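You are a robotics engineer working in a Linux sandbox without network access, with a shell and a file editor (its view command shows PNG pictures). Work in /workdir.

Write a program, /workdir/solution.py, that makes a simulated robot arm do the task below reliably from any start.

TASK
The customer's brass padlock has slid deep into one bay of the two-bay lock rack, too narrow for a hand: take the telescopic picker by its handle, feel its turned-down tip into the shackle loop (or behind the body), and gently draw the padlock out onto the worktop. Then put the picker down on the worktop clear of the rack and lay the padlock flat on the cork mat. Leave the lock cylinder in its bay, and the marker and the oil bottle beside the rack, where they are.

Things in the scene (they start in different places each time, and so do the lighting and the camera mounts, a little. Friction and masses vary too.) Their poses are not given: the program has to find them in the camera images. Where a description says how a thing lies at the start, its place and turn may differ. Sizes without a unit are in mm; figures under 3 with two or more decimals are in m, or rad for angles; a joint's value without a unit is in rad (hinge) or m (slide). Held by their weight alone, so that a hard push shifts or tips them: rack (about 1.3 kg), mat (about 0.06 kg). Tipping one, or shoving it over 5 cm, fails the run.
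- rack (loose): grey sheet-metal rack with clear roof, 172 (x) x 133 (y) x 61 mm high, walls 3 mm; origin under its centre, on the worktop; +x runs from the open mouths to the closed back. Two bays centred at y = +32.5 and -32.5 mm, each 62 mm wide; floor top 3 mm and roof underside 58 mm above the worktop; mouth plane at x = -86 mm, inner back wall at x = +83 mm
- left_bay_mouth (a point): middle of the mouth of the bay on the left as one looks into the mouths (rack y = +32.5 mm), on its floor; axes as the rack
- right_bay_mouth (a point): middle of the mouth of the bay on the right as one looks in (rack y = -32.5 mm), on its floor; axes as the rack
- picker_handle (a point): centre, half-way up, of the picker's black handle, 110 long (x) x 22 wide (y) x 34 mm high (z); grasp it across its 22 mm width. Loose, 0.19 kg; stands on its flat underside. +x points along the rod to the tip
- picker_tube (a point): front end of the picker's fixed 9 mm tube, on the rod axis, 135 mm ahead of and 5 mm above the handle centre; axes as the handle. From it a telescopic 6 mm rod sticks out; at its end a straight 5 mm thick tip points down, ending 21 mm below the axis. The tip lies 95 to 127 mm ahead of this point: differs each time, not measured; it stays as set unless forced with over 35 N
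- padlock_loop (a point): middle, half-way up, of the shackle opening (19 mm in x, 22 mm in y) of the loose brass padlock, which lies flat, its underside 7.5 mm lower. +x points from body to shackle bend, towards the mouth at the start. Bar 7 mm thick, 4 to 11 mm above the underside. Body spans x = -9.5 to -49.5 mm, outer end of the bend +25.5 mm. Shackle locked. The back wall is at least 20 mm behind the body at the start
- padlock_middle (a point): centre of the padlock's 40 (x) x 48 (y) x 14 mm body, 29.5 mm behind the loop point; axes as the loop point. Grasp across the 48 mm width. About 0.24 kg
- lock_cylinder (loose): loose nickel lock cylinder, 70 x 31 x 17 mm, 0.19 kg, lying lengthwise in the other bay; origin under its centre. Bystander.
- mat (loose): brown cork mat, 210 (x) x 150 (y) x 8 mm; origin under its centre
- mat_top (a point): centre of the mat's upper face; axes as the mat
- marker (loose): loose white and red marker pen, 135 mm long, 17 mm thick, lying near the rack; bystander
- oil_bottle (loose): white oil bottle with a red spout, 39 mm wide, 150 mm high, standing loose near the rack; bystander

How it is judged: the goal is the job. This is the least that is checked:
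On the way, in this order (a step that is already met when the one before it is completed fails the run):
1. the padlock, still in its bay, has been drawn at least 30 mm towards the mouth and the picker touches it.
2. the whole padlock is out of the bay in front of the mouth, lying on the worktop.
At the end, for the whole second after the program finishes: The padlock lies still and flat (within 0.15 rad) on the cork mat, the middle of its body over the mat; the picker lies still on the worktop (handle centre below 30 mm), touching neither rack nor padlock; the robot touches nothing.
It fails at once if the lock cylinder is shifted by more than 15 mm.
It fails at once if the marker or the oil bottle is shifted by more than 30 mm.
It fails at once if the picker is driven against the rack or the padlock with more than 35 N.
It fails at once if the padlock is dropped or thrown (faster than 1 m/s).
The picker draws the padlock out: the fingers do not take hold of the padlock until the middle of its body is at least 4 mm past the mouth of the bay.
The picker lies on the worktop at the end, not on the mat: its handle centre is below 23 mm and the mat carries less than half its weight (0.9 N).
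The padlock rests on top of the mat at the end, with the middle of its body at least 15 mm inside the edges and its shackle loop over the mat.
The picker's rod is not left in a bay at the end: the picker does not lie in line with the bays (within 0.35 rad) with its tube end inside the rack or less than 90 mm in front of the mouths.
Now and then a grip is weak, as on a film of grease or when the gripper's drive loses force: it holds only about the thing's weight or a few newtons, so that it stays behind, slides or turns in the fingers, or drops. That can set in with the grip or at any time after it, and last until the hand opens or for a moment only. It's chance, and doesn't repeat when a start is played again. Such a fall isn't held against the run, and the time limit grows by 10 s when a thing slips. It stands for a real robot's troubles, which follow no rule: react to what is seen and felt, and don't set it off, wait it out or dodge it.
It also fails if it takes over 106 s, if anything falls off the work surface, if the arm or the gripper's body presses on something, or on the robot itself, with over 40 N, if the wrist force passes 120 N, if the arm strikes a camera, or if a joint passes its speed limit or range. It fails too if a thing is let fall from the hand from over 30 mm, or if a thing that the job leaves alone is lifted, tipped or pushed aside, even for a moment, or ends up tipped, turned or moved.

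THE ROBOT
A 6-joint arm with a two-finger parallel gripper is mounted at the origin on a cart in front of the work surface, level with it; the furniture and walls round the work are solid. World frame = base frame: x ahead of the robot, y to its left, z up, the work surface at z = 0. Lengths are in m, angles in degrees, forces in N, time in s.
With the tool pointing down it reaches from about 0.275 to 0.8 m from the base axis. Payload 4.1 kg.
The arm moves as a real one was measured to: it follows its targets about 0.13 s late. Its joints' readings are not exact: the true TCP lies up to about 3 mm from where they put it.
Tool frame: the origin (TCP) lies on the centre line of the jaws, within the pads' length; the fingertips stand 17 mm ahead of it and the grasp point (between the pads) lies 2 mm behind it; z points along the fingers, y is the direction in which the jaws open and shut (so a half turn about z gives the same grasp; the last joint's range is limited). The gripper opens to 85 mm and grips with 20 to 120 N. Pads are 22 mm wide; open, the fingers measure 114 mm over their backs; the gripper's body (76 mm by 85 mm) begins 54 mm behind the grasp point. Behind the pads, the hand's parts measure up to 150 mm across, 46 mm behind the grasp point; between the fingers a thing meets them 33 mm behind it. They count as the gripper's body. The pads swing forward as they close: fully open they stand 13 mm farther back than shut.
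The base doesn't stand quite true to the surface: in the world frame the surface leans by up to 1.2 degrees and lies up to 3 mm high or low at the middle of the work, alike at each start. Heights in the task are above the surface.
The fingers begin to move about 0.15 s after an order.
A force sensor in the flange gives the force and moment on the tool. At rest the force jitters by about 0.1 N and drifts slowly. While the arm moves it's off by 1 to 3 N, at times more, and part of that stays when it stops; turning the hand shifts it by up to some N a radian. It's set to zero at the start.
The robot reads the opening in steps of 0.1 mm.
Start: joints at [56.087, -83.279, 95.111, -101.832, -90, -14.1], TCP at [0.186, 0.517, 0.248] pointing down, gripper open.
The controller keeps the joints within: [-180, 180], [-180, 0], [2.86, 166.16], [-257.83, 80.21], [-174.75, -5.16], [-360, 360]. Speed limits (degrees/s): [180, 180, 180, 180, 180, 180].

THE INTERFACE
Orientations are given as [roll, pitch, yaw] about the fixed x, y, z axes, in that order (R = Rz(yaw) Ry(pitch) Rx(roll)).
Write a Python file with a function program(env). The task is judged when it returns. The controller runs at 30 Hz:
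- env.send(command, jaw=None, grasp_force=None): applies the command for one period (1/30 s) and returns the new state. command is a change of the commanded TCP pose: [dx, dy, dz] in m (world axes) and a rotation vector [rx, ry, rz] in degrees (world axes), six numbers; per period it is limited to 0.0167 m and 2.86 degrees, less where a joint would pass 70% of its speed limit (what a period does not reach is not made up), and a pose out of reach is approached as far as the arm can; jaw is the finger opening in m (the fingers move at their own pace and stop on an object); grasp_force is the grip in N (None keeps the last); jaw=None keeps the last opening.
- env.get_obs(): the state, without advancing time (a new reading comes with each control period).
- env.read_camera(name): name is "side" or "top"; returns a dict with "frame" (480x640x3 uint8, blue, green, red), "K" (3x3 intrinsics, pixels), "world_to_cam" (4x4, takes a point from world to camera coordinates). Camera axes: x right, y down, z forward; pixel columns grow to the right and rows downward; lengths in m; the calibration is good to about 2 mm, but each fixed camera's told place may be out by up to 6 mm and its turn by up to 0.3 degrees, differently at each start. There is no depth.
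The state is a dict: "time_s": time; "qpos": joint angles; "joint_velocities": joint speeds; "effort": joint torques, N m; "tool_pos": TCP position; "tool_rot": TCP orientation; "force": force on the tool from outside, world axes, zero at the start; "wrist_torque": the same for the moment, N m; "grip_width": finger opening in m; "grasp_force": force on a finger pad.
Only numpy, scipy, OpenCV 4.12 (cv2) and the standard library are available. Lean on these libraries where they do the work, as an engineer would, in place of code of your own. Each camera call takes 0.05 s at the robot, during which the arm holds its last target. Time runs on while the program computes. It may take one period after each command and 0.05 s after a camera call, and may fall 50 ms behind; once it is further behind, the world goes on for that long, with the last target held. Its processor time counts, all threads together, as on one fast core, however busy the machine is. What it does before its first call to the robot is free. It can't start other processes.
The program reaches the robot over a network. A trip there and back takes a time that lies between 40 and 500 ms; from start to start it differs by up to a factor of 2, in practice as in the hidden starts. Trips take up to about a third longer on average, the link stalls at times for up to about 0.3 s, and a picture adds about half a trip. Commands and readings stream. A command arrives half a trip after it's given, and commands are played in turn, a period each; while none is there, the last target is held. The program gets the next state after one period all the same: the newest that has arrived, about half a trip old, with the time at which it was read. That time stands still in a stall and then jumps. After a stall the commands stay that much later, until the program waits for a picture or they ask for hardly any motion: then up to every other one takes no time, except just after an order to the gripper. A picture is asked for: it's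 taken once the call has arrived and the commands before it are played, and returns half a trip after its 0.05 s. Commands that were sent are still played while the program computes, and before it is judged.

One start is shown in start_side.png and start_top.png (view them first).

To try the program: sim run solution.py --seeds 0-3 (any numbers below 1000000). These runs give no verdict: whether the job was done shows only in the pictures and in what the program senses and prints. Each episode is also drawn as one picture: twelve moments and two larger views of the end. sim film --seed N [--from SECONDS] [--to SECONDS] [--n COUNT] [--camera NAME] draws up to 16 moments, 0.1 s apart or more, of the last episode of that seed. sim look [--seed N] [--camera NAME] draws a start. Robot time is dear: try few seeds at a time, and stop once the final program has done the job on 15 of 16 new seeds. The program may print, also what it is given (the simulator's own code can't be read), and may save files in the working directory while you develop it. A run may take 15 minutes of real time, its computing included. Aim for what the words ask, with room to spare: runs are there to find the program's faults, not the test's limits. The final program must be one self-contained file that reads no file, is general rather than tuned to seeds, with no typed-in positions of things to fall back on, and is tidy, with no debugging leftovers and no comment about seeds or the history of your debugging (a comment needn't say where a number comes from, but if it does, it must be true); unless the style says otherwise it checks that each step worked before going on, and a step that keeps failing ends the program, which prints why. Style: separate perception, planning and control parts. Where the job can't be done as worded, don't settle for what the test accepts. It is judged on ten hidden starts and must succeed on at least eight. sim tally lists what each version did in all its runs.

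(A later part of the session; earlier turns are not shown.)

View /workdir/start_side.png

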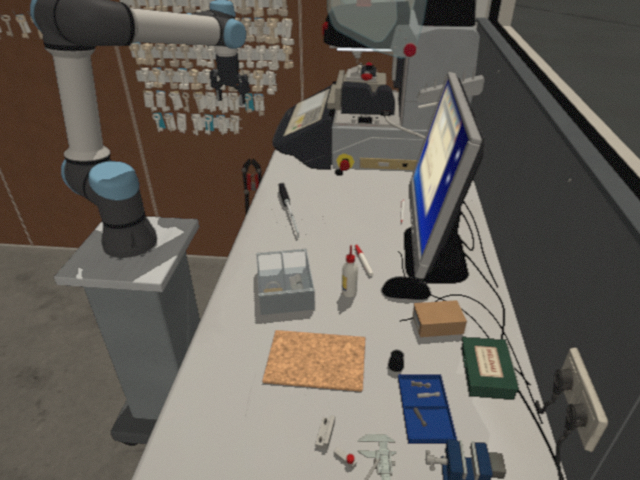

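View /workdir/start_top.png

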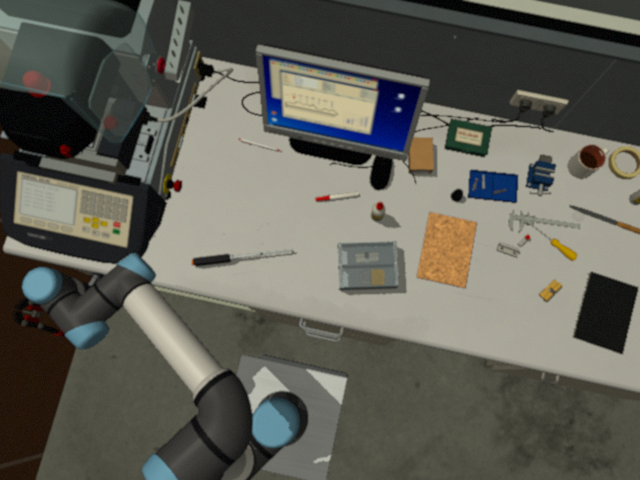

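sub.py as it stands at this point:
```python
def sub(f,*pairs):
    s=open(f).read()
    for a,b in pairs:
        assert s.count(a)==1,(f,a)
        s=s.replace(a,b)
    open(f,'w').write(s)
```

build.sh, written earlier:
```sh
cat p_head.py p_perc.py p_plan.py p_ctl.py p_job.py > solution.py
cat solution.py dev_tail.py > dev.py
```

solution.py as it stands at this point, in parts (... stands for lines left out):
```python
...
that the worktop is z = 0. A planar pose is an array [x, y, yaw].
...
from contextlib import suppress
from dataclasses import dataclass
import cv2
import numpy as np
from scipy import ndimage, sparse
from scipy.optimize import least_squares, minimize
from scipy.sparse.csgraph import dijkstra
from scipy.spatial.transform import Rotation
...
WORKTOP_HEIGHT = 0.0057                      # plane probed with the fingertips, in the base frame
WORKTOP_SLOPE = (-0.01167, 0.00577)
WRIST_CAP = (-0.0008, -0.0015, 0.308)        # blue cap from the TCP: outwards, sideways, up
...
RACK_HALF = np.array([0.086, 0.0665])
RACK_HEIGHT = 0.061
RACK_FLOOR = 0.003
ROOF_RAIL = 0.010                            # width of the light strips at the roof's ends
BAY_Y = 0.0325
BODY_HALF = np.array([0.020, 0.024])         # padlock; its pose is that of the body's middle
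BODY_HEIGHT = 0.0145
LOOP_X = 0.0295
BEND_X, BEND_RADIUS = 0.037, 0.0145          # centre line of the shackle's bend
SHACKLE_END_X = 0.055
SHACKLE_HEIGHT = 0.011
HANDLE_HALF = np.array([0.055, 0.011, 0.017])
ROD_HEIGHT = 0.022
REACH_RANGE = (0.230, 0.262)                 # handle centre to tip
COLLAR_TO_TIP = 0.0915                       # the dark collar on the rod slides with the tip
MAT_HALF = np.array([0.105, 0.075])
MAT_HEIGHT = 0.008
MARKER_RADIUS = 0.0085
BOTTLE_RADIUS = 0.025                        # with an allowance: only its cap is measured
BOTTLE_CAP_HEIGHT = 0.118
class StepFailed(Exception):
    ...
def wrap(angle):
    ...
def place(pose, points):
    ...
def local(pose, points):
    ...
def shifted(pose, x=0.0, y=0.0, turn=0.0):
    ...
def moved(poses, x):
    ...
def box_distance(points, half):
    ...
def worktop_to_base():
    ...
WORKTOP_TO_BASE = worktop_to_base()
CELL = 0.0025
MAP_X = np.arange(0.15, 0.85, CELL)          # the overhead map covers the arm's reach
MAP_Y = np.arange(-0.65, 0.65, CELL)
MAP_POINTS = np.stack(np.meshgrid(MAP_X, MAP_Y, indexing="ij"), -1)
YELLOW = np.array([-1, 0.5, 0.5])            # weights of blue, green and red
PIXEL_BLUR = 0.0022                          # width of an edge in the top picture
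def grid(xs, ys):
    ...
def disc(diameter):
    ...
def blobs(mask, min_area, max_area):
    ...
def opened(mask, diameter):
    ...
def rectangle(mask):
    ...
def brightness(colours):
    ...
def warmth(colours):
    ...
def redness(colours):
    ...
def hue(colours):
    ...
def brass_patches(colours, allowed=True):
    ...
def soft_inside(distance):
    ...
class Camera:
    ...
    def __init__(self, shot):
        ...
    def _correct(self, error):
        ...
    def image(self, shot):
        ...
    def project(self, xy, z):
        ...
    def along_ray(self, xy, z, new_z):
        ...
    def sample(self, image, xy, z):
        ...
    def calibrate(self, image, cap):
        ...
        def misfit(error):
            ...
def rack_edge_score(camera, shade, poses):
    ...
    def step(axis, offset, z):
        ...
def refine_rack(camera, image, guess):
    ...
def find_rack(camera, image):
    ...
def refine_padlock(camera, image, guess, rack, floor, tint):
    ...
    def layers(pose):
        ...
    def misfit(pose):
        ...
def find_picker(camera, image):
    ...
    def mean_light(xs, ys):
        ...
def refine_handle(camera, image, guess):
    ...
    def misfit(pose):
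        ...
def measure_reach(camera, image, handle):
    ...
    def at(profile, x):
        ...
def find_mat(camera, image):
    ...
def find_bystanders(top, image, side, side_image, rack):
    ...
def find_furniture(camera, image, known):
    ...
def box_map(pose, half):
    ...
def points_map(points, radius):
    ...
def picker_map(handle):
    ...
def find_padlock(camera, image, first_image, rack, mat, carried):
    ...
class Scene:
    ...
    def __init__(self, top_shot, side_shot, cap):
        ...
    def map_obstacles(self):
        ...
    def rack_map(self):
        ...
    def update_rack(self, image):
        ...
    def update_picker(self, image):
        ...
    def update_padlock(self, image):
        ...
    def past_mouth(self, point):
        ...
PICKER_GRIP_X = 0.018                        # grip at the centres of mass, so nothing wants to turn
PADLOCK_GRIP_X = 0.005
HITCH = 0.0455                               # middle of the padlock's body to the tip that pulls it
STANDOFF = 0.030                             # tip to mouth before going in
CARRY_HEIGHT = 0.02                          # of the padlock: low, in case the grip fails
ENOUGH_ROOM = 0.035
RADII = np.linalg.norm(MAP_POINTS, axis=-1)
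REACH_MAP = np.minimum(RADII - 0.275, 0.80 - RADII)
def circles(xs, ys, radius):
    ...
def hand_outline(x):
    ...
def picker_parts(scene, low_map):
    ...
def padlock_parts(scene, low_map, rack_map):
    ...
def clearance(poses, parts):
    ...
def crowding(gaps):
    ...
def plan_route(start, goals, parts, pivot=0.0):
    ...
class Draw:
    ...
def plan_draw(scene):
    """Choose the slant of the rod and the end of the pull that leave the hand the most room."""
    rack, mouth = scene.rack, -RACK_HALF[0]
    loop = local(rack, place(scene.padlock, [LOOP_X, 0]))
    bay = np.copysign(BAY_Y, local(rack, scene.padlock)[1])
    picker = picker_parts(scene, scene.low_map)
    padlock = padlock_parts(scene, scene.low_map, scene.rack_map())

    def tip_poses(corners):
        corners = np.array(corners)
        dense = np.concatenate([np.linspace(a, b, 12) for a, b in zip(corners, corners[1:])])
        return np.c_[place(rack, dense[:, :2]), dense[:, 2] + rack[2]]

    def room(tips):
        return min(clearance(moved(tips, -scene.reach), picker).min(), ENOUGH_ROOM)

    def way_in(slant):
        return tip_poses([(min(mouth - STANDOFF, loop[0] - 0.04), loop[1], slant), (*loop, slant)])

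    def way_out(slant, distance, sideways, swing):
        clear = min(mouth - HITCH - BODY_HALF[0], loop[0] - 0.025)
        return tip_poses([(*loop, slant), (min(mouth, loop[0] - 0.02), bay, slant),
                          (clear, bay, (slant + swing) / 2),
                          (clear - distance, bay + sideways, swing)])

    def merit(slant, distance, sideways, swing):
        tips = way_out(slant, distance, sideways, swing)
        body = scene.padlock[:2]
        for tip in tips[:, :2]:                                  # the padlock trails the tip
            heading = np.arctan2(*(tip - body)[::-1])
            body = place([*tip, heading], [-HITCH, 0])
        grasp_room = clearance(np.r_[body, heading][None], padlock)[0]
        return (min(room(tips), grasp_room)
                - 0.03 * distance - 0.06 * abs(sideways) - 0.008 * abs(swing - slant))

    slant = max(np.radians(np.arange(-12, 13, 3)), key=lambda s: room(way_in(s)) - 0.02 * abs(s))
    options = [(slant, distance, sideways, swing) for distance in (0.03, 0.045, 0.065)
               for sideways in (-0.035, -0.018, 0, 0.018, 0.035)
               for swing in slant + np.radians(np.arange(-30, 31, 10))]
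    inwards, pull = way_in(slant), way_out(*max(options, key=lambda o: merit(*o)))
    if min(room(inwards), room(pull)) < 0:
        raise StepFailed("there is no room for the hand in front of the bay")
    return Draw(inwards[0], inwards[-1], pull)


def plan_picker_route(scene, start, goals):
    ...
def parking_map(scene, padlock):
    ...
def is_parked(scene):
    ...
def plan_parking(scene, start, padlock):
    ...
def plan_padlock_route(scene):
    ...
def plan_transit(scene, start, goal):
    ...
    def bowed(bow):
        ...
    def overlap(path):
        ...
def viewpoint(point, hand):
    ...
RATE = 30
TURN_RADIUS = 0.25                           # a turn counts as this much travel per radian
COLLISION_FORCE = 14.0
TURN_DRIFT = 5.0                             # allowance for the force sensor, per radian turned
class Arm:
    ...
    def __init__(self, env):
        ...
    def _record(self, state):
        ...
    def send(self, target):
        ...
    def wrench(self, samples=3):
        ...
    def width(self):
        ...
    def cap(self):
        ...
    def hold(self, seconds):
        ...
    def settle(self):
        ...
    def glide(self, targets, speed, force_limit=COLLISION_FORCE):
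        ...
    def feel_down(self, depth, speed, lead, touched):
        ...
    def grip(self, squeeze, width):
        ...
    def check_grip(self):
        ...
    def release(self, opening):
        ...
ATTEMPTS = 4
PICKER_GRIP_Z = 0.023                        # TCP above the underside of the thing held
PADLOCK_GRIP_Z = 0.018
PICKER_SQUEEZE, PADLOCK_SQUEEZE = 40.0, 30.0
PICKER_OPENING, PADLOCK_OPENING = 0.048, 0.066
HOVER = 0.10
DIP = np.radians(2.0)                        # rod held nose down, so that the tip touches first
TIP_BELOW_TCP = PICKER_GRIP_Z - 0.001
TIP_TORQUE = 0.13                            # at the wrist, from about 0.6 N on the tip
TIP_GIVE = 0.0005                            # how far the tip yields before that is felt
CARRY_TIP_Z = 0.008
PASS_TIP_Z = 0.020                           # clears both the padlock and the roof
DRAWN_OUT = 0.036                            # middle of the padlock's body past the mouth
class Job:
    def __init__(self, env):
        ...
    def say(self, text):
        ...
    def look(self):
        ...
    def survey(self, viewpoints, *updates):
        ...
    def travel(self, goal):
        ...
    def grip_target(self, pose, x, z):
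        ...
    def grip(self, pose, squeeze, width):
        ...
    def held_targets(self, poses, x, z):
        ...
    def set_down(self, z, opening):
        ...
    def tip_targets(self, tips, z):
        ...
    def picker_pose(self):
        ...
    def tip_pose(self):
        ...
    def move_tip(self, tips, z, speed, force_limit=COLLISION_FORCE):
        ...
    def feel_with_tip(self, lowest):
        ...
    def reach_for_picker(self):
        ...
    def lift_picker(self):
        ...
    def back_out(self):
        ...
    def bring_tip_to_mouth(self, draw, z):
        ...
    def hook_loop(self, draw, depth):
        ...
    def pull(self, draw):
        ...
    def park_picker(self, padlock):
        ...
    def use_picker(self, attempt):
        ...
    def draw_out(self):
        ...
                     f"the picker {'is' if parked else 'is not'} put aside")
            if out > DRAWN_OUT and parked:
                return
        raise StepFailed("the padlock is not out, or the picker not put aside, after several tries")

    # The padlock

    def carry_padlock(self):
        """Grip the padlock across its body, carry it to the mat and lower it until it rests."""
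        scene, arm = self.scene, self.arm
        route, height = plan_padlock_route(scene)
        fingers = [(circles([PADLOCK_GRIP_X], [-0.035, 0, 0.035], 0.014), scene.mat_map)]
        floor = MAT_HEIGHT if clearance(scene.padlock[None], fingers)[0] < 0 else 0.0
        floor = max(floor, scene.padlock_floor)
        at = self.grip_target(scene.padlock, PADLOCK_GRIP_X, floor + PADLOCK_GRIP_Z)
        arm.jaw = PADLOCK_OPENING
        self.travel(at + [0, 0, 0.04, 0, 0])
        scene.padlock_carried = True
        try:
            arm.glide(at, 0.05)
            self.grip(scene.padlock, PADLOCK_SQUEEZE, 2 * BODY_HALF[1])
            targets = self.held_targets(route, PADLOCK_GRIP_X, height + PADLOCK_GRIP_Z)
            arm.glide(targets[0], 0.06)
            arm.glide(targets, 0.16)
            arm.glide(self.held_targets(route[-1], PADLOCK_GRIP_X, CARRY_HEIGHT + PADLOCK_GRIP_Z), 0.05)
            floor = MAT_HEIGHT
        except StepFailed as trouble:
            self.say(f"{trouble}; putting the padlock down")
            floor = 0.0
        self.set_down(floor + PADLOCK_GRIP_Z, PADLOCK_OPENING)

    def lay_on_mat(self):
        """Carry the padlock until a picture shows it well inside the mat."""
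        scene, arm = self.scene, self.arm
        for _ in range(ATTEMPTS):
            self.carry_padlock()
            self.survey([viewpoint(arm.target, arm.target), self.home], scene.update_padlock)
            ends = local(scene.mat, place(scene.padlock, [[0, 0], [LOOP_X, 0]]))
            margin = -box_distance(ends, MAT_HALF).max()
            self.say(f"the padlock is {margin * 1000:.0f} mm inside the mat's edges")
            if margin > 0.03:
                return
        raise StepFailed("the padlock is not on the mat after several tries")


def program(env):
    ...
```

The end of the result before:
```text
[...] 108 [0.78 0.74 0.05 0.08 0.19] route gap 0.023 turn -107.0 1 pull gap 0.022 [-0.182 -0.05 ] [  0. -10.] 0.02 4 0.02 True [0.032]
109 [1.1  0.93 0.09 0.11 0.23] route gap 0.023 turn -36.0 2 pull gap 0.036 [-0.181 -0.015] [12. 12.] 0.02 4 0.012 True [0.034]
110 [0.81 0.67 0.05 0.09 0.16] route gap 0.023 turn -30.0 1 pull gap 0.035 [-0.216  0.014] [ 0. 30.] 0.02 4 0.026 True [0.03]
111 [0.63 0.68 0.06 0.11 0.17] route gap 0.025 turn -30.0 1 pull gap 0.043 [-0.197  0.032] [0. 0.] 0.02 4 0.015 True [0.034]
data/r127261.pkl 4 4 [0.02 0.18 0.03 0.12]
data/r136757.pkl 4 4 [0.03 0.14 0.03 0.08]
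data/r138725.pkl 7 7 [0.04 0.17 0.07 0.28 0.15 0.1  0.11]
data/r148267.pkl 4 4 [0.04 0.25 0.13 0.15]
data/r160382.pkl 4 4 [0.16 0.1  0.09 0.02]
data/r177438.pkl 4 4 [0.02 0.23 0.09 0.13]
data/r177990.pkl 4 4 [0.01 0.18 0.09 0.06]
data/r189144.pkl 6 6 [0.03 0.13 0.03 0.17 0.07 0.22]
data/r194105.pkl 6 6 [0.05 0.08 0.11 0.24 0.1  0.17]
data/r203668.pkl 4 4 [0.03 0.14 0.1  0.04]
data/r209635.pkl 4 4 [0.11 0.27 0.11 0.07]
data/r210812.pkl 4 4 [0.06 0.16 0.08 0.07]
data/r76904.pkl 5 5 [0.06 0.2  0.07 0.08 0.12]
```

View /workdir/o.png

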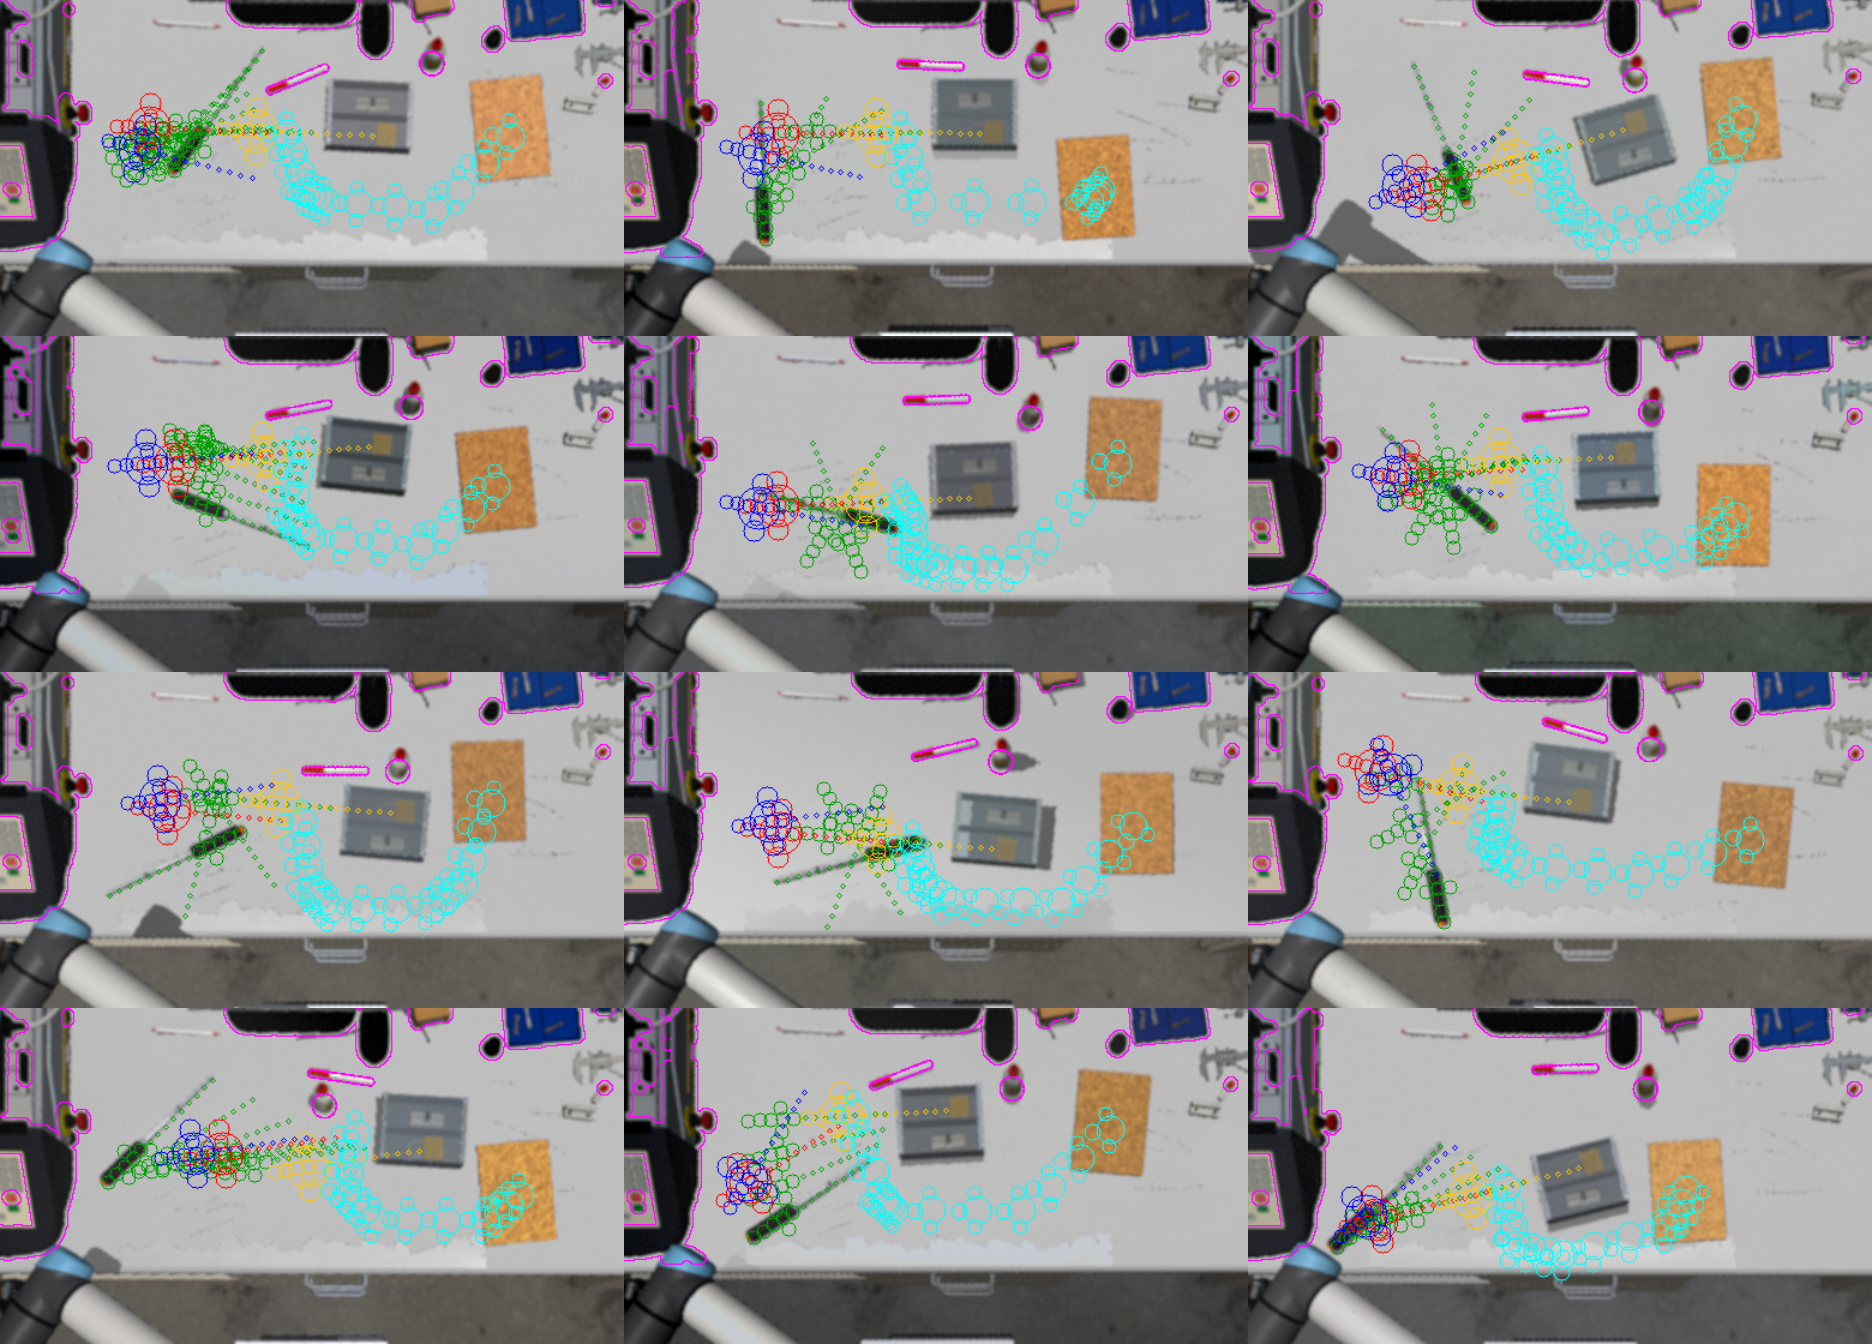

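```bash
cd /workdir; python3 - <<'E'
from sub import sub
sub('p_plan.py',
('''    slant = max(np.radians(np.arange(-12, 13, 3)), key=lambda s: room(way_in(s)) - 0.02 * abs(s))
''','''    slants = np.radians(np.arange(-12, 13, 3))
    off_centre = np.abs(loop[1] - bay - (loop[0] - mouth) * np.tan(slants))  # the rod at the mouth
    slants = slants[off_centre <= max(0.02, off_centre.min())]
    slant = max(slants, key=lambda s: room(way_in(s)) - 0.02 * abs(s))
'''))
E
sh build.sh
cat solution.py fault_tail.py > f4.py; cat >> f4.py <<'E'
FAULTS={'C':('carry_padlock',lambda j:j.arm.held_width and local(j.scene.rack,j.arm.target)[0]>-.02,.054,10)}
_mr=measure_reach
def measure_reach(*a): return _mr(*a)-.014
_pr=plan_padlock_route
def plan_padlock_route(sc):
    if not sc.padlock_carried:
        k=sc.padlock_floor;sc.padlock_floor=RACK_HEIGHT;r=_pr(sc);sc.padlock_floor=k;return r
    return _pr(sc)
E
cat dev_tail.py >> f4.py; sim run f4.py --seeds 15; awk 'length>100' solution.py; python3 -m pyflakes solution.py
```

```text
seed 15: ran (56.21 s, 0.76 s of it while the program computed)
  peaks (forces smoothed over 0.04 s; joint_speed as a share of its limit): {'wrist_N': 8.42, 'joint_speed': 0.34}
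  printed:
     13.6 s  the tip has landed on the padlock, 17 mm up
     17.1 s  the tip is in the loop
     31.3 s  the padlock is 40 mm past the mouth, the picker is put aside
       >>> fault C 38.6583
     39.0 s  the grip is lost: the fingers are 53 mm apart; putting the padlock down
     39.0 s  the grip is lost: the fingers are 53 mm apart; letting go
     41.8 s  the padlock is -210 mm inside the mat's edges
     54.5 s  the padlock is 58 mm inside the mat's edges
     54.5 s  done: the padlock lies on the mat and the picker on the worktop
    data/r194105.pkl
seed 15 drawn, picture: /workdir/pics/film_32_15.png
1 run
        """Follow a path with rounded corners; back off from a collision, stop if the grip is lost."""
            raise StepFailed(f"the grip is lost: the fingers are {self.width() * 1000:.0f} mm apart")
            arm.glide(self.held_targets(route[-1], PADLOCK_GRIP_X, CARRY_HEIGHT + PADLOCK_GRIP_Z), 0.05)
```

View /workdir/pics/film_32_15.png

```bash
cd /workdir; python3 - <<'E'
from sub import sub
sub('p_ctl.py',
('Follow a path with rounded corners; back off from a collision, stop if the grip is lost.','Follow a path with rounded corners. Back off from a collision; stop on a lost grip.'),
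('f"the grip is lost: the fingers are {self.width() * 1000:.0f} mm apart"','f"the grip is lost (opening {self.width() * 1000:.0f} mm)"'))
sub('p_job.py',
('''            arm.glide(self.held_targets(route[-1], PADLOCK_GRIP_X, CARRY_HEIGHT + PADLOCK_GRIP_Z), 0.05)
''','''            arm.glide(targets[-1] - [0, 0, height - CARRY_HEIGHT, 0, 0], 0.05)
'''))
E
sh build.sh; cat solution.py
```

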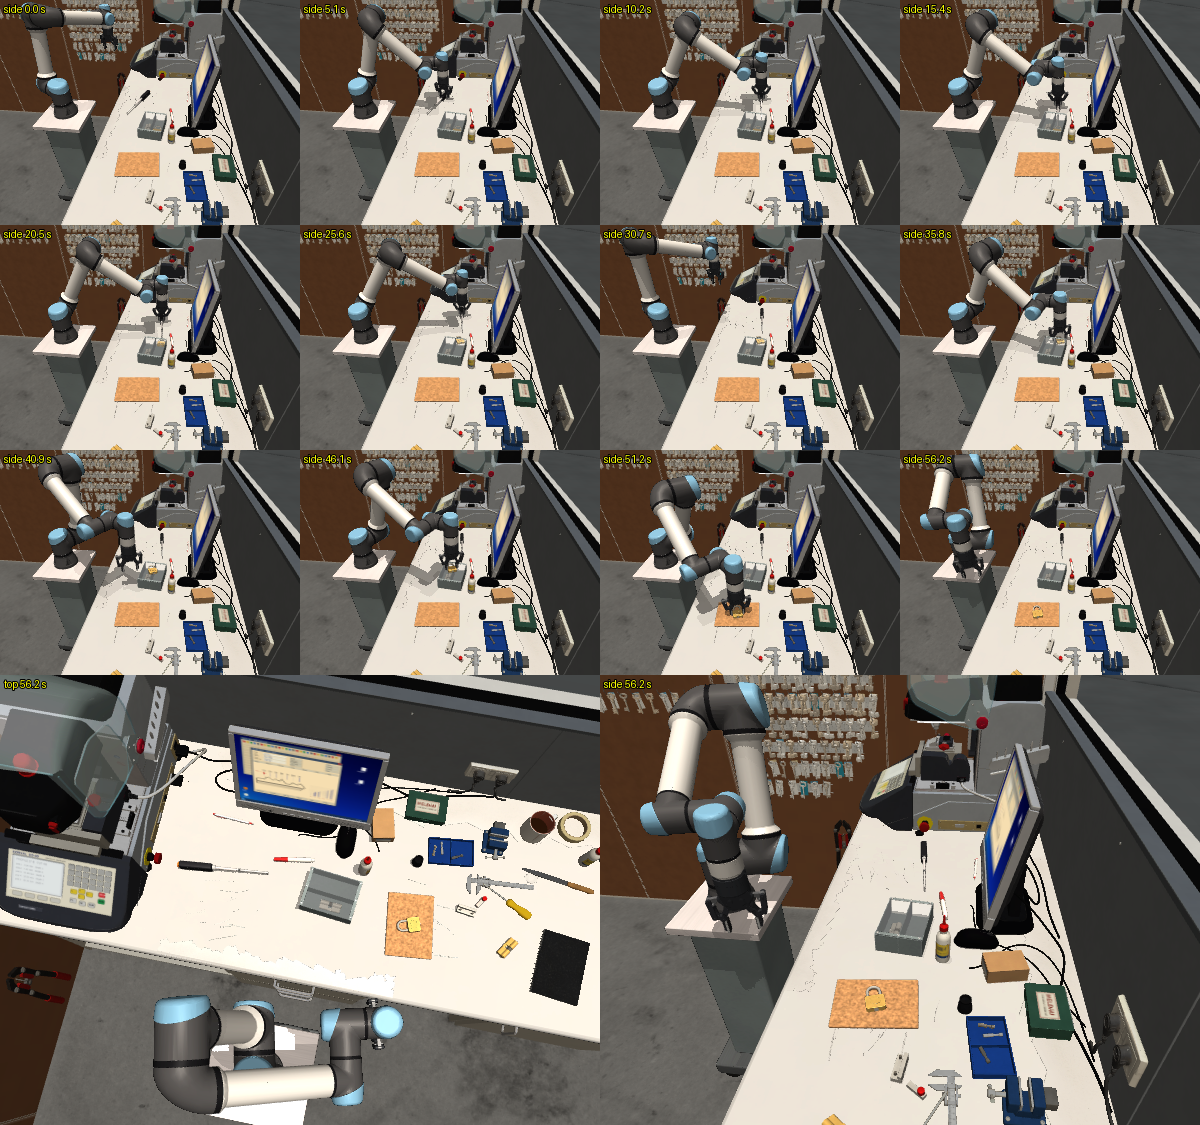

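```text
"""Draw a padlock out of a narrow rack bay with a telescopic picker and lay it on a cork mat.

The file has four parts: perception (pictures to poses), planning (poses to paths), control
(paths to commands, with force guards) and the job, which runs, checks and repeats the steps.

Everything is in metres and radians in the worktop frame: the base frame, tilted and shifted so
that the worktop is z = 0. A planar pose is an array [x, y, yaw].
"""
from contextlib import suppress
from dataclasses import dataclass

import cv2
import numpy as np
from scipy import ndimage, sparse
from scipy.optimize import least_squares, minimize
from scipy.sparse.csgraph import dijkstra
from scipy.spatial.transform import Rotation

# Calibration of the cell, the same at every start.
WORKTOP_HEIGHT = 0.0057                      # plane probed with the fingertips, in the base frame
WORKTOP_SLOPE = (-0.01167, 0.00577)
WRIST_CAP = (-0.0008, -0.0015, 0.308)        # blue cap from the TCP: outwards, sideways, up

# Sizes of the things.
RACK_HALF = np.array([0.086, 0.0665])
RACK_HEIGHT = 0.061
RACK_FLOOR = 0.003
ROOF_RAIL = 0.010                            # width of the light strips at the roof's ends
BAY_Y = 0.0325
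BODY_HALF = np.array([0.020, 0.024])         # padlock; its pose is that of the body's middle
BODY_HEIGHT = 0.0145
LOOP_X = 0.0295
BEND_X, BEND_RADIUS = 0.037, 0.0145          # centre line of the shackle's bend
SHACKLE_END_X = 0.055
SHACKLE_HEIGHT = 0.011
HANDLE_HALF = np.array([0.055, 0.011, 0.017])
ROD_HEIGHT = 0.022
REACH_RANGE = (0.230, 0.262)                 # handle centre to tip
COLLAR_TO_TIP = 0.0915                       # the dark collar on the rod slides with the tip
MAT_HALF = np.array([0.105, 0.075])
MAT_HEIGHT = 0.008
MARKER_RADIUS = 0.0085
BOTTLE_RADIUS = 0.025                        # with an allowance: only its cap is measured
BOTTLE_CAP_HEIGHT = 0.118


class StepFailed(Exception):
    """A step did not have the effect it should have had."""


def wrap(angle):
    return (angle + np.pi) % (2 * np.pi) - np.pi


def place(pose, points):
    """Points given in the frame of a pose (or of a stack of poses), in the worktop frame."""
    pose, points = np.asarray(pose, float), np.asarray(points, float)
    if points.ndim > 1:
        pose = pose[..., None, :]
    c, s = np.cos(pose[..., 2]), np.sin(pose[..., 2])
    x, y = points[..., 0], points[..., 1]
    return np.stack([pose[..., 0] + c * x - s * y, pose[..., 1] + s * x + c * y], -1)


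def local(pose, points):
    """Worktop points in the frame of a pose."""
    return place([0, 0, -pose[2]], np.asarray(points)[..., :2] - pose[:2])


def shifted(pose, x=0.0, y=0.0, turn=0.0):
    return np.r_[place(pose, [x, y]), pose[2] + turn]


def moved(poses, x):
    """A stack of poses, each moved along its own x axis."""
    return np.concatenate([place(poses, [x, 0]), poses[..., 2:]], -1)


def box_distance(points, half):
    """Signed distance of points from a centred rectangle."""
    d = np.abs(points) - half
    return np.linalg.norm(np.maximum(d, 0), axis=-1) + np.minimum(d.max(-1), 0)


def worktop_to_base():
    normal = np.array([-WORKTOP_SLOPE[0], -WORKTOP_SLOPE[1], 1.0])
    transform = np.eye(4)
    transform[:3, :3] = Rotation.align_vectors([normal], [[0, 0, 1]])[0].as_matrix()
    transform[2, 3] = WORKTOP_HEIGHT
    return transform


WORKTOP_TO_BASE = worktop_to_base()


# ------------------------------------------------------------------------------------------------
# Perception
# ------------------------------------------------------------------------------------------------

CELL = 0.0025
MAP_X = np.arange(0.15, 0.85, CELL)          # the overhead map covers the arm's reach
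MAP_Y = np.arange(-0.65, 0.65, CELL)
MAP_POINTS = np.stack(np.meshgrid(MAP_X, MAP_Y, indexing="ij"), -1)
YELLOW = np.array([-1, 0.5, 0.5])            # weights of blue, green and red
PIXEL_BLUR = 0.0022                          # width of an edge in the top picture


def grid(xs, ys):
    return np.stack(np.meshgrid(xs, ys, indexing="ij"), -1)


def disc(diameter):
    n = int(diameter / CELL) | 1
    return cv2.getStructuringElement(cv2.MORPH_ELLIPSE, (n, n))


def blobs(mask, min_area, max_area):
    """Masks of the map's connected regions whose area lies in the given range."""
    count, labels, stats, _ = cv2.connectedComponentsWithStats(mask.astype(np.uint8))
    areas = stats[:, cv2.CC_STAT_AREA] * CELL ** 2
    return [labels == i for i in range(1, count) if min_area <= areas[i] <= max_area]


def opened(mask, diameter):
    return cv2.morphologyEx(mask.astype(np.uint8), cv2.MORPH_OPEN, disc(diameter)) > 0


def rectangle(mask):
    """Pose (x along the long side), length and width of the rectangle round a map region."""
    centre, size, angle = cv2.minAreaRect(MAP_POINTS[mask].astype(np.float32))
    yaw = np.radians(angle) + (np.pi / 2 if size[1] > size[0] else 0)
    return np.r_[centre, yaw], max(size), min(size)


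def brightness(colours):
    return colours.mean(-1)


def warmth(colours):
    """Red against blue, whatever the shading."""
    return (colours[..., 2] - colours[..., 0]) / (colours[..., 2] + colours[..., 0] + 0.1)


def redness(colours):
    """Red against green, whatever the shading."""
    return (colours[..., 2] - colours[..., 1]) / (colours[..., 2] + colours[..., 1] + 0.1)


def hue(colours):
    """Of a warm colour: 0 for yellow, 1 for red. Brass is yellower than cork."""
    return (colours[..., 2] - colours[..., 1]) / (np.abs(colours[..., 2] - colours[..., 0]) + 0.03)


def brass_patches(colours, allowed=True):
    """Map regions that could be the padlock's body, the most strongly coloured first."""
    brass = opened((warmth(colours) > 0.08) & (hue(colours) < 0.42) & allowed, 0.008)
    whole = ~opened(~brass, ROOF_RAIL + 0.01)                    # a roof rail may cut across it
    patches = [patch for patch in blobs(opened(whole, 0.015), 0.0009, 0.0036)
               if 0.022 < rectangle(patch)[2] and rectangle(patch)[1] < 0.07]
    return sorted(patches, key=lambda patch: -warmth(colours[patch]).mean())


def soft_inside(distance):
    """Coverage of a blurred shape, from the signed distance to its outline."""
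    return 0.5 - 0.5 * np.tanh(distance / (1.2 * PIXEL_BLUR))


class Camera:
    """A fixed camera, whose told mounting is corrected from sightings of the wrist cap."""

    def __init__(self, shot):
        self.intrinsics = np.asarray(shot["K"])
        self.told = np.asarray(shot["world_to_cam"]) @ WORKTOP_TO_BASE
        self.sightings = []
        self._correct(np.zeros(6))
        table = self.sample(shot["frame"].astype(np.float32), MAP_POINTS, 0.0).reshape(-1, 3)
        self.white = np.median(table[brightness(table) > np.percentile(brightness(table), 45)], 0)
        self.black = self.white * (np.percentile(brightness(table / self.white), 1) - 0.05)

    def _correct(self, error):
        correction = np.eye(4)
        correction[:3, :3] = Rotation.from_rotvec(error[:3]).as_matrix()
        correction[:3, 3] = error[3:]
        extrinsics = correction @ self.told
        self.matrix = self.intrinsics @ extrinsics[:3]
        self.eye = np.linalg.inv(extrinsics)[:3, 3]

    def image(self, shot):
        """The picture scaled so that the darkest things are near 0 and the worktop is 1."""
        scaled = (shot["frame"] - self.black) / (self.white - self.black)
        return np.maximum(scaled, 0).astype(np.float32)

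    def project(self, xy, z):
        m = self.matrix
        h = np.asarray(xy) @ m[:, :2].T + np.asarray(z)[..., None] * m[:, 2] + m[:, 3]
        return h[..., :2] / h[..., 2:]

    def along_ray(self, xy, z, new_z):
        """Where the line of sight through a point passes another height."""
        return xy + (self.eye[:2] - xy) * (new_z - z) / (self.eye[2] - z)

    def sample(self, image, xy, z):
        """Image values at a two-dimensional array of points."""
        pixels = self.project(xy, z).astype(np.float32)
        return cv2.remap(image, pixels, None, cv2.INTER_LINEAR, borderMode=cv2.BORDER_REPLICATE)

    def calibrate(self, image, cap):
        """Refit the mounting with one more picture of the cap, whose place the arm tells."""
        zoom, size = 4, 50
        guess = self.project(cap[:2], cap[2])
        crop = cv2.getRectSubPix(image[..., 0] - image[..., 2], (size, size), tuple(guess))
        blue = cv2.resize(crop, None, fx=zoom, fy=zoom, interpolation=cv2.INTER_CUBIC)
        blue = cv2.GaussianBlur(blue, (0, 0), 2)
        mid = size * zoom // 2
        level = np.median(blue[mid - 20:mid + 20, mid - 20:mid + 20])
        labels, _ = ndimage.label(blue > 0.8 * level)
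        face = ndimage.binary_fill_holes(labels == np.median(labels[mid - 4:mid + 5, mid]))
        radius = np.sqrt(face.sum() / np.pi)
        outer_radius = cv2.minEnclosingCircle(np.argwhere(face).astype(np.float32))[1]
        if level < 0.1 or not 9 < radius / zoom < 20 or radius < 0.85 * outer_radius:
            return                                               # not a clean disc
        centre = np.array(ndimage.center_of_mass(face))[::-1]
        self.sightings.append((cap, guess + (centre - mid + 0.5) / zoom))
        caps, pixels = map(np.array, zip(*self.sightings))

        def misfit(error):
            self._correct(error)
            return np.r_[(self.project(caps[:, :2], caps[:, 2]) - pixels).ravel() / 0.2,
                         error[:3] / 0.0025, error[3:] / 0.003]

        self._correct(least_squares(misfit, np.zeros(6)).x)


def rack_edge_score(camera, shade, poses):
    """How much contrast the picture has across the rack's edges, for each of a stack of poses."""
    hx, hy = RACK_HALF
    run = np.linspace(-0.9, 0.9, 10)

    def step(axis, offset, z):
        """Mean rise in shade across a line of the rack, going outwards."""
        line = np.zeros((len(run), 2))
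        line[:, axis], line[:, 1 - axis] = offset, run * RACK_HALF[1 - axis]
        out = np.eye(2)[axis] * np.sign(offset) * 0.003
        outer, inner = (camera.sample(shade, place(poses, line + d), z) for d in (out, -out))
        return np.clip(outer - inner, -0.4, 0.4).mean(1)

    to_eye = camera.eye[:2] - poses[:, :2]
    eye_y = to_eye[:, 1] * np.cos(poses[:, 2]) - to_eye[:, 0] * np.sin(poses[:, 2])
    score = 0
    for side in (-1, 1):
        rim, foot = step(1, side * hy, RACK_HEIGHT), step(1, side * hy, 0.0)
        score += np.where(side * eye_y > hy, foot - rim, rim)     # the wall we face is dark
        score += np.abs(step(0, side * hx, RACK_HEIGHT))
        score += step(0, side * (hx - ROOF_RAIL), RACK_HEIGHT)
    return score


def refine_rack(camera, image, guess):
    shade = np.log(brightness(image) + 0.05)
    steps = np.array([0.003, 0.003, 0.03])
    result = minimize(lambda d: -rack_edge_score(camera, shade, (guess + d * steps)[None])[0],
                      np.zeros(3), method="Nelder-Mead",
                      options=dict(initial_simplex=np.r_[np.zeros((1, 3)), np.eye(3)],
                                   xatol=0.05, fatol=0.002))
    return guess + result.x * steps


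def find_rack(camera, image):
    """Pose of the rack: the box that has a brass patch deep in one of its bays."""
    colours = camera.sample(image, MAP_POINTS, RACK_FLOOR + BODY_HEIGHT)
    shade = cv2.GaussianBlur(np.log(brightness(image) + 0.05), (0, 0), 0.7)
    turns, depths, sides = (g.ravel() for g in np.meshgrid(
        np.radians(np.arange(0, 360, 4)), np.arange(0.005, 0.056, 0.005),
        np.add.outer([-BAY_Y, BAY_Y], [-0.006, 0, 0.006]).ravel()))
    offsets = (depths + 1j * sides) * np.exp(1j * turns)
    best_score, best = 0.8, None
    for patch in brass_patches(colours):
        x, y = MAP_POINTS[patch].mean(0)
        poses = np.c_[x - offsets.real, y - offsets.imag, turns]
        scores = rack_edge_score(camera, shade, poses)
        if scores.max() > best_score:
            best_score, best = scores.max(), poses[scores.argmax()]
    if best is None:
        raise StepFailed("no rack with a brass padlock in it is in view")
    return refine_rack(camera, image, best)


def refine_padlock(camera, image, guess, rack, floor, tint):
    """Fit the brass body and the shackle, less what the rack's walls hide, to the picture."""
    z = floor + BODY_HEIGHT
    xy = place(guess, grid(np.arange(-0.034, 0.064, 0.002), np.arange(-0.036, 0.037, 0.002)))
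    yellow = camera.sample(image, xy, z) @ tint
    low, high = local(rack, xy), local(rack, camera.along_ray(xy, z, RACK_HEIGHT))
    visible = np.ones(yellow.shape)
    if floor < RACK_HEIGHT:
        for wall in (-2 * BAY_Y, 0, 2 * BAY_Y):
            middle, spread = (low + high) / 2 - [0, wall], np.abs(high - low) / 2
            visible *= 1 - soft_inside(box_distance(middle, spread + [RACK_HALF[0], 0.0015]))
        rail = high + [RACK_HALF[0] - ROOF_RAIL / 2, 0]
        visible *= 1 - soft_inside(box_distance(rail, [ROOF_RAIL / 2, RACK_HALF[1]]))
    roofed = soft_inside(box_distance(high, RACK_HALF))
    shackle_xy = camera.along_ray(xy, z, floor + SHACKLE_HEIGHT - 0.003)

    def layers(pose):
        body = soft_inside(box_distance(local(pose, xy), BODY_HALF - 0.004) - 0.004)
        p = local(pose, shackle_xy)
        off_bar = np.hypot(np.maximum(p[..., 0] - BEND_X, 0), p[..., 1]) - BEND_RADIUS
        shackle = soft_inside(np.abs(off_bar) - 0.003) * (p[..., 0] > 0) * (1 - body)
        return np.stack([body * visible, body * visible * roofed, shackle * visible, roofed,
                         np.ones(body.shape)], -1).reshape(-1, 5)

    def misfit(pose):
        model = layers(pose)
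        return model @ np.linalg.lstsq(model, yellow.ravel(), rcond=1e-3)[0] - yellow.ravel()

    return least_squares(misfit, guess, x_scale=[0.001, 0.001, 0.04], max_nfev=15).x


def find_picker(camera, image):
    """Pose of the handle: a black bar on the light worktop, running from a small orange cap."""
    colours = camera.sample(image, MAP_POINTS, ROD_HEIGHT)
    turns = np.radians(np.arange(0, 360, 2))
    poses = [moved(np.c_[np.tile(MAP_POINTS[cap].mean(0), (len(turns), 1)), turns], 0.057)
             for cap in blobs(warmth(colours) > 0.17, 0.00002, 0.0005)]
    poses = np.concatenate(poses + [np.zeros((1, 3))])
    light = brightness(image)

    def mean_light(xs, ys):
        points = place(poses, grid(xs, ys).reshape(-1, 2))
        return camera.sample(light, points, HANDLE_HALF[2]).mean(1)

    run = np.linspace(-0.046, 0.046, 9)
    bar = mean_light(run, [-0.007, 0, 0.007])
    around = np.min([mean_light(run, [-0.024, 0.024]), mean_light([0.075, 0.1], [0]) + 0.1], 0)
    best = np.argmax(around - 2 * bar)
    if bar[best] > 0.45 or around[best] < bar[best] + 0.25:
        raise StepFailed("the picker's handle is not in view")
    return refine_handle(camera, image, poses[best])


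def refine_handle(camera, image, guess):
    """Fit the handle's sides and upper front edge; shadows and worktop are clipped to one grey."""
    z = HANDLE_HALF[2]
    xy = place(guess, grid(np.arange(-0.044, 0.072, 0.002), np.arange(-0.03, 0.031, 0.002)))
< truncated lines 345-836 >
...e in wrench)`; the TCP's height then, or None.

        The target never runs more than `lead` ahead of the newest reading, which bounds the
        overshoot however slow the link is. After a touch the hand goes back to where it was felt.
        """
        rest, bottom = self.wrench(4), self.target[2] - depth
        target, waited = self.target.copy(), 0
        while self.position[2] > bottom + 0.0002 and waited < 2 * RATE:
            lower = min(target[2], max(target[2] - speed / RATE, self.position[2] - lead, bottom))
            waited = waited + 1 if lower > target[2] - 1e-6 else 0
            target[2] = lower
            self.send(target)
            if touched(self.wrench(2) - rest):
                target[2] = self.position[2]
                self.send(target)
                return target[2]
            self.check_grip()
        return None

    def grip(self, squeeze, width):
        """Shut the fingers on a thing of the given width."""
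        self.jaw, self.squeeze = 0.0, squeeze
        opening, widths = self.width(), {}
        for _ in range(3 * RATE):
            self.send(self.target)
            widths[self.state["time_s"]] = self.width()
            recent = list(widths.values())[-5:]
            if len(recent) == 5 and np.ptp(recent) < 0.0003 and recent[-1] < opening - 0.003:
                break
        self.held_width = width
        self.check_grip()

    def check_grip(self):
        if self.held_width and abs(self.width() - self.held_width) > 0.004:
            raise StepFailed(f"the grip is lost (opening {self.width() * 1000:.0f} mm)")

    def release(self, opening):
        self.jaw, self.held_width = opening, None
        for _ in range(2 * RATE):
            self.send(self.target)
            if self.width() > opening - 0.008:
                return


# ------------------------------------------------------------------------------------------------
# The job
# ------------------------------------------------------------------------------------------------

ATTEMPTS = 4
PICKER_GRIP_Z = 0.023                        # TCP above the underside of the thing held
PADLOCK_GRIP_Z = 0.018
PICKER_SQUEEZE, PADLOCK_SQUEEZE = 40.0, 30.0
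PICKER_OPENING, PADLOCK_OPENING = 0.048, 0.066
HOVER = 0.10
DIP = np.radians(2.0)                        # rod held nose down, so that the tip touches first
TIP_BELOW_TCP = PICKER_GRIP_Z - 0.001
TIP_TORQUE = 0.13                            # at the wrist, from about 0.6 N on the tip
TIP_GIVE = 0.0005                            # how far the tip yields before that is felt
CARRY_TIP_Z = 0.008
PASS_TIP_Z = 0.020                           # clears both the padlock and the roof
DRAWN_OUT = 0.036                            # middle of the padlock's body past the mouth


class Job:
    def __init__(self, env):
        self.env = env
        self.arm = Arm(env)
        self.home = self.arm.target.copy()
        self.scene = Scene(env.read_camera("top"), env.read_camera("side"), self.arm.cap())
        self.image = self.scene.first_image  # the last picture with the arm out of the way
        self.hand_turn = 0.0                 # yaw of the hand less that of the thing held
        self.tip_offset = 0.0                # true height of the tip less the expected one

    def say(self, text):
        print(f"{self.arm.state['time_s']:5.1f} s  {text}")

    # Looking and handling

    def look(self):
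        self.arm.settle()
        image = self.scene.camera.image(self.env.read_camera("top"))
        self.scene.camera.calibrate(image, self.arm.cap())
        return image

    def survey(self, viewpoints, *updates):
        """Measure things anew, from the first of the viewpoints that shows them all."""
        for view in viewpoints:
            self.travel(view)
            self.image = self.look()
            try:
                for update in updates:
                    update(self.image)
                return
            except StepFailed as trouble:
                reason = trouble
        raise reason

    def travel(self, goal):
        self.arm.glide(plan_transit(self.scene, self.arm.target, goal), 0.35)

    def grip_target(self, pose, x, z):
        """Target to grip a thing at its x, with the hand's yaw near the wrist's mid-range."""
        middle = np.radians(40)
        return np.r_[place(pose, [x, 0]), z, middle + wrap(2 * (pose[2] - middle)) / 2, 0]

    def grip(self, pose, squeeze, width):
        self.hand_turn = np.pi * np.round((self.arm.target[3] - pose[2]) / np.pi)
        self.arm.grip(squeeze, width)

    def held_targets(self, poses, x, z):
        """Targets that take the thing held at its x through the poses, with the TCP at z."""
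        poses, now = moved(np.atleast_2d(poses), x), self.arm.target[3]
        yaw = np.unwrap(np.r_[now, poses[:, 2] + self.hand_turn])[1:]
        return np.c_[poses[:, :2], np.broadcast_to(z, yaw.shape), yaw, np.zeros(len(yaw))]

    def set_down(self, z, opening):
        """Lower what is still held until it rests or the TCP is at z, let go and rise."""
        arm = self.arm
        try:
            arm.check_grip()
            arm.glide(np.r_[arm.target[:4], 0], 0.05)
            arm.settle()
            arm.feel_down(arm.target[2] - z, 0.012, 0.002, lambda change: change[2] > 4)
        except StepFailed as trouble:
            self.say(f"{trouble}; letting go")
        arm.release(opening)
        arm.hold(0.2)
        arm.glide(np.r_[arm.target[:2], HOVER, arm.target[3:]], 0.2)

    # The picker

    def tip_targets(self, tips, z):
        """Targets that put the end of the picker's tip at these poses and heights."""
        ahead = self.scene.reach - PICKER_GRIP_X
        lift = z - self.tip_offset + TIP_BELOW_TCP + ahead * DIP
        targets = self.held_targets(tips, TIP_BELOW_TCP * DIP - ahead, lift)
        targets[:, 4] = DIP * np.cos(self.hand_turn)
        return targets

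    def picker_pose(self):
        hand = self.arm.target
        return shifted([hand[0], hand[1], hand[3] - self.hand_turn], -PICKER_GRIP_X)

    def tip_pose(self):
        return shifted(self.picker_pose(), self.scene.reach - TIP_BELOW_TCP * DIP)

    def move_tip(self, tips, z, speed, force_limit=COLLISION_FORCE):
        self.arm.glide(self.tip_targets(tips, z), speed, force_limit)

    def feel_with_tip(self, lowest):
        """Lower the tip; the height at which it touches, or None if it gets down to `lowest`."""
        self.arm.settle()
        tip = self.tip_pose()
        level = self.tip_targets(tip, 0.0)[0, 2]
        nose_up = np.array([np.sin(tip[2]), -np.cos(tip[2]), 0])
        z = self.arm.feel_down(self.arm.target[2] - level - lowest, 0.009, 0.0025,
                               lambda change: change[3:] @ nose_up > TIP_TORQUE or change[2] > 4)
        return None if z is None else z - level + TIP_GIVE

    def reach_for_picker(self):
        """Stop over the handle to calibrate the camera, measure again and go down round it."""
        scene, arm = self.scene, self.arm
        arm.jaw = PICKER_OPENING
        self.travel(self.grip_target(scene.picker, PICKER_GRIP_X, HOVER))
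        self.look()
        scene.update_picker(self.image)
        scene.update_padlock(self.image)
        at = self.grip_target(scene.picker, PICKER_GRIP_X, PICKER_GRIP_Z)
        at[3] = arm.target[3] + wrap(2 * (at[3] - arm.target[3])) / 2
        arm.glide([at + [0, 0, 0.04, 0, 0], at], 0.08)

    def lift_picker(self):
        """Grip and lift the picker, and get its rod out of the rack. Returns the tip's height."""
        scene = self.scene
        self.grip(scene.picker, PICKER_SQUEEZE, 2 * HANDLE_HALF[1])
        self.tip_offset = 0.0
        tip = self.tip_pose()
        clear = (scene.past_mouth(place(scene.padlock, [SHACKLE_END_X, 0])) < 0
                 and box_distance(local(scene.rack, tip), RACK_HALF) > 0)
        z = CARRY_TIP_Z if clear else PASS_TIP_Z
        self.move_tip(tip, z, 0.05)
        self.back_out()
        return z

    def back_out(self):
        """If the held picker's tip is in the rack, take it straight out at the height it has."""
        scene, tip = self.scene, self.tip_pose()
        if self.arm.held_width and box_distance(local(scene.rack, tip), RACK_HALF) < 0.005:
            goal = self.arm.target.copy()
            goal[:2] -= place([0, 0, scene.rack[2]], [STANDOFF - scene.past_mouth(tip), 0])
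            self.arm.glide(goal, 0.06)

    def bring_tip_to_mouth(self, draw, z):
        """Carry the picker in front of the bay and touch the worktop to learn the tip's height."""
        scene = self.scene
        route = plan_picker_route(scene, self.picker_pose(), shifted(draw.entry, -scene.reach))
        self.move_tip(moved(route, scene.reach), z, 0.2)
        self.move_tip(draw.entry, CARRY_TIP_Z, 0.05)
        touch = self.feel_with_tip(-0.005)
        if touch is None or touch > 0.005:
            raise StepFailed("the picker has moved in the fingers")
        self.tip_offset -= touch

    def hook_loop(self, draw, depth):
        """Pass the tip over the shackle and lower it until it touches the floor inside the loop.

        A higher touch is the body or the shackle's bar, and tells which way to try next.
        """
        inwards = np.r_[place([0, 0, self.scene.padlock[2]], [-1, 0]), 0]
        self.move_tip(draw.entry, PASS_TIP_Z, 0.06)
        for _ in range(ATTEMPTS):
            aim = draw.loop + inwards * depth
            floor = RACK_FLOOR if self.scene.past_mouth(aim) < 0 else 0.0
            self.move_tip(aim, PASS_TIP_Z, 0.06, force_limit=6)
            touch = self.feel_with_tip(floor - 0.005)
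            if touch is None:
                raise StepFailed("the tip finds no floor in the loop")
            if touch < floor + 0.004:
                self.tip_offset -= touch - floor
                return
            self.say(f"the tip has landed on the padlock, {touch * 1000:.0f} mm up")
            self.move_tip(aim, PASS_TIP_Z, 0.05)
            depth += -0.008 if touch > floor + (BODY_HEIGHT + SHACKLE_HEIGHT) / 2 else 0.006
        raise StepFailed("the tip does not get down into the loop")

    def pull(self, draw):
        """Draw the padlock out, following the step down to the worktop, and lift the tip clear."""
        tip, past_mouth = self.tip_pose(), self.scene.past_mouth
        tips = np.r_[[tip], draw.pull[past_mouth(draw.pull) > past_mouth(tip) + 0.01]]
        z = np.interp(past_mouth(tips), [0.006, 0.016], [RACK_FLOOR + 0.001, 0.0008])
        self.move_tip(tips, z, 0.05, force_limit=8)
        slack = shifted(tips[-1], 0.006)
        self.move_tip([slack, slack], np.array([z[-1], PASS_TIP_Z]), 0.05)

    def park_picker(self, padlock):
        route = plan_parking(self.scene, self.picker_pose(), padlock)
        self.move_tip(moved(route, self.scene.reach), PASS_TIP_Z, 0.15)

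    def use_picker(self, attempt):
        """Take the picker, draw the padlock out if need be, and carry the picker aside."""
        scene = self.scene
        self.reach_for_picker()
        if scene.past_mouth(scene.padlock) > DRAWN_OUT:
            self.lift_picker()
            self.park_picker(scene.padlock)
            return
        scene.update_rack(self.image)
        if attempt == 0:
            scene.map_obstacles()
        draw = plan_draw(scene)
        self.bring_tip_to_mouth(draw, self.lift_picker())
        self.hook_loop(draw, 0.003 if attempt % 2 else -0.002)
        self.say("the tip is in the loop")
        self.pull(draw)
        self.park_picker(place(draw.pull[-1], [HITCH, 0]))

    def draw_out(self):
        """Use the picker until a picture shows the padlock out and the picker put aside."""
        scene, arm = self.scene, self.arm
        try:
            scene.update_picker(self.image)
        except StepFailed:
            self.survey([viewpoint(scene.rack, arm.target)], scene.update_picker)
        scene.map_obstacles()
        for attempt in range(ATTEMPTS):
            try:
                self.use_picker(attempt)
            except StepFailed as trouble:
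                self.say(f"{trouble}; putting the picker down")
                with suppress(StepFailed):
                    self.back_out()
            self.set_down(PICKER_GRIP_Z, PICKER_OPENING)
            self.survey([self.home, viewpoint(scene.rack, self.home)],
                        scene.update_picker, scene.update_padlock)
            out, parked = scene.past_mouth(scene.padlock), is_parked(scene)
            self.say(f"the padlock is {out * 1000:.0f} mm past the mouth, "
                     f"the picker {'is' if parked else 'is not'} put aside")
            if out > DRAWN_OUT and parked:
                return
        raise StepFailed("the padlock is not out, or the picker not put aside, after several tries")

    # The padlock

    def carry_padlock(self):
        """Grip the padlock across its body, carry it to the mat and lower it until it rests."""
        scene, arm = self.scene, self.arm
        route, height = plan_padlock_route(scene)
        fingers = [(circles([PADLOCK_GRIP_X], [-0.035, 0, 0.035], 0.014), scene.mat_map)]
        floor = MAT_HEIGHT if clearance(scene.padlock[None], fingers)[0] < 0 else 0.0
        floor = max(floor, scene.padlock_floor)
        at = self.grip_target(scene.padlock, PADLOCK_GRIP_X, floor + PADLOCK_GRIP_Z)
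        arm.jaw = PADLOCK_OPENING
        self.travel(at + [0, 0, 0.04, 0, 0])
        scene.padlock_carried = True
        try:
            arm.glide(at, 0.05)
            self.grip(scene.padlock, PADLOCK_SQUEEZE, 2 * BODY_HALF[1])
            targets = self.held_targets(route, PADLOCK_GRIP_X, height + PADLOCK_GRIP_Z)
            arm.glide(targets[0], 0.06)
            arm.glide(targets, 0.16)
            arm.glide(targets[-1] - [0, 0, height - CARRY_HEIGHT, 0, 0], 0.05)
            floor = MAT_HEIGHT
        except StepFailed as trouble:
            self.say(f"{trouble}; putting the padlock down")
            floor = 0.0
        self.set_down(floor + PADLOCK_GRIP_Z, PADLOCK_OPENING)

    def lay_on_mat(self):
        """Carry the padlock until a picture shows it well inside the mat."""
        scene, arm = self.scene, self.arm
        for _ in range(ATTEMPTS):
            self.carry_padlock()
            self.survey([viewpoint(arm.target, arm.target), self.home], scene.update_padlock)
            ends = local(scene.mat, place(scene.padlock, [[0, 0], [LOOP_X, 0]]))
            margin = -box_distance(ends, MAT_HALF).max()
            self.say(f"the padlock is {margin * 1000:.0f} mm inside the mat's edges")
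            if margin > 0.03:
                return
        raise StepFailed("the padlock is not on the mat after several tries")


def program(env):
    try:
        job = Job(env)
        job.draw_out()
        job.lay_on_mat()
        job.say("done: the padlock lies on the mat and the picker on the worktop")
    except StepFailed as reason:
        print(f"Stopped: {reason}.")
```

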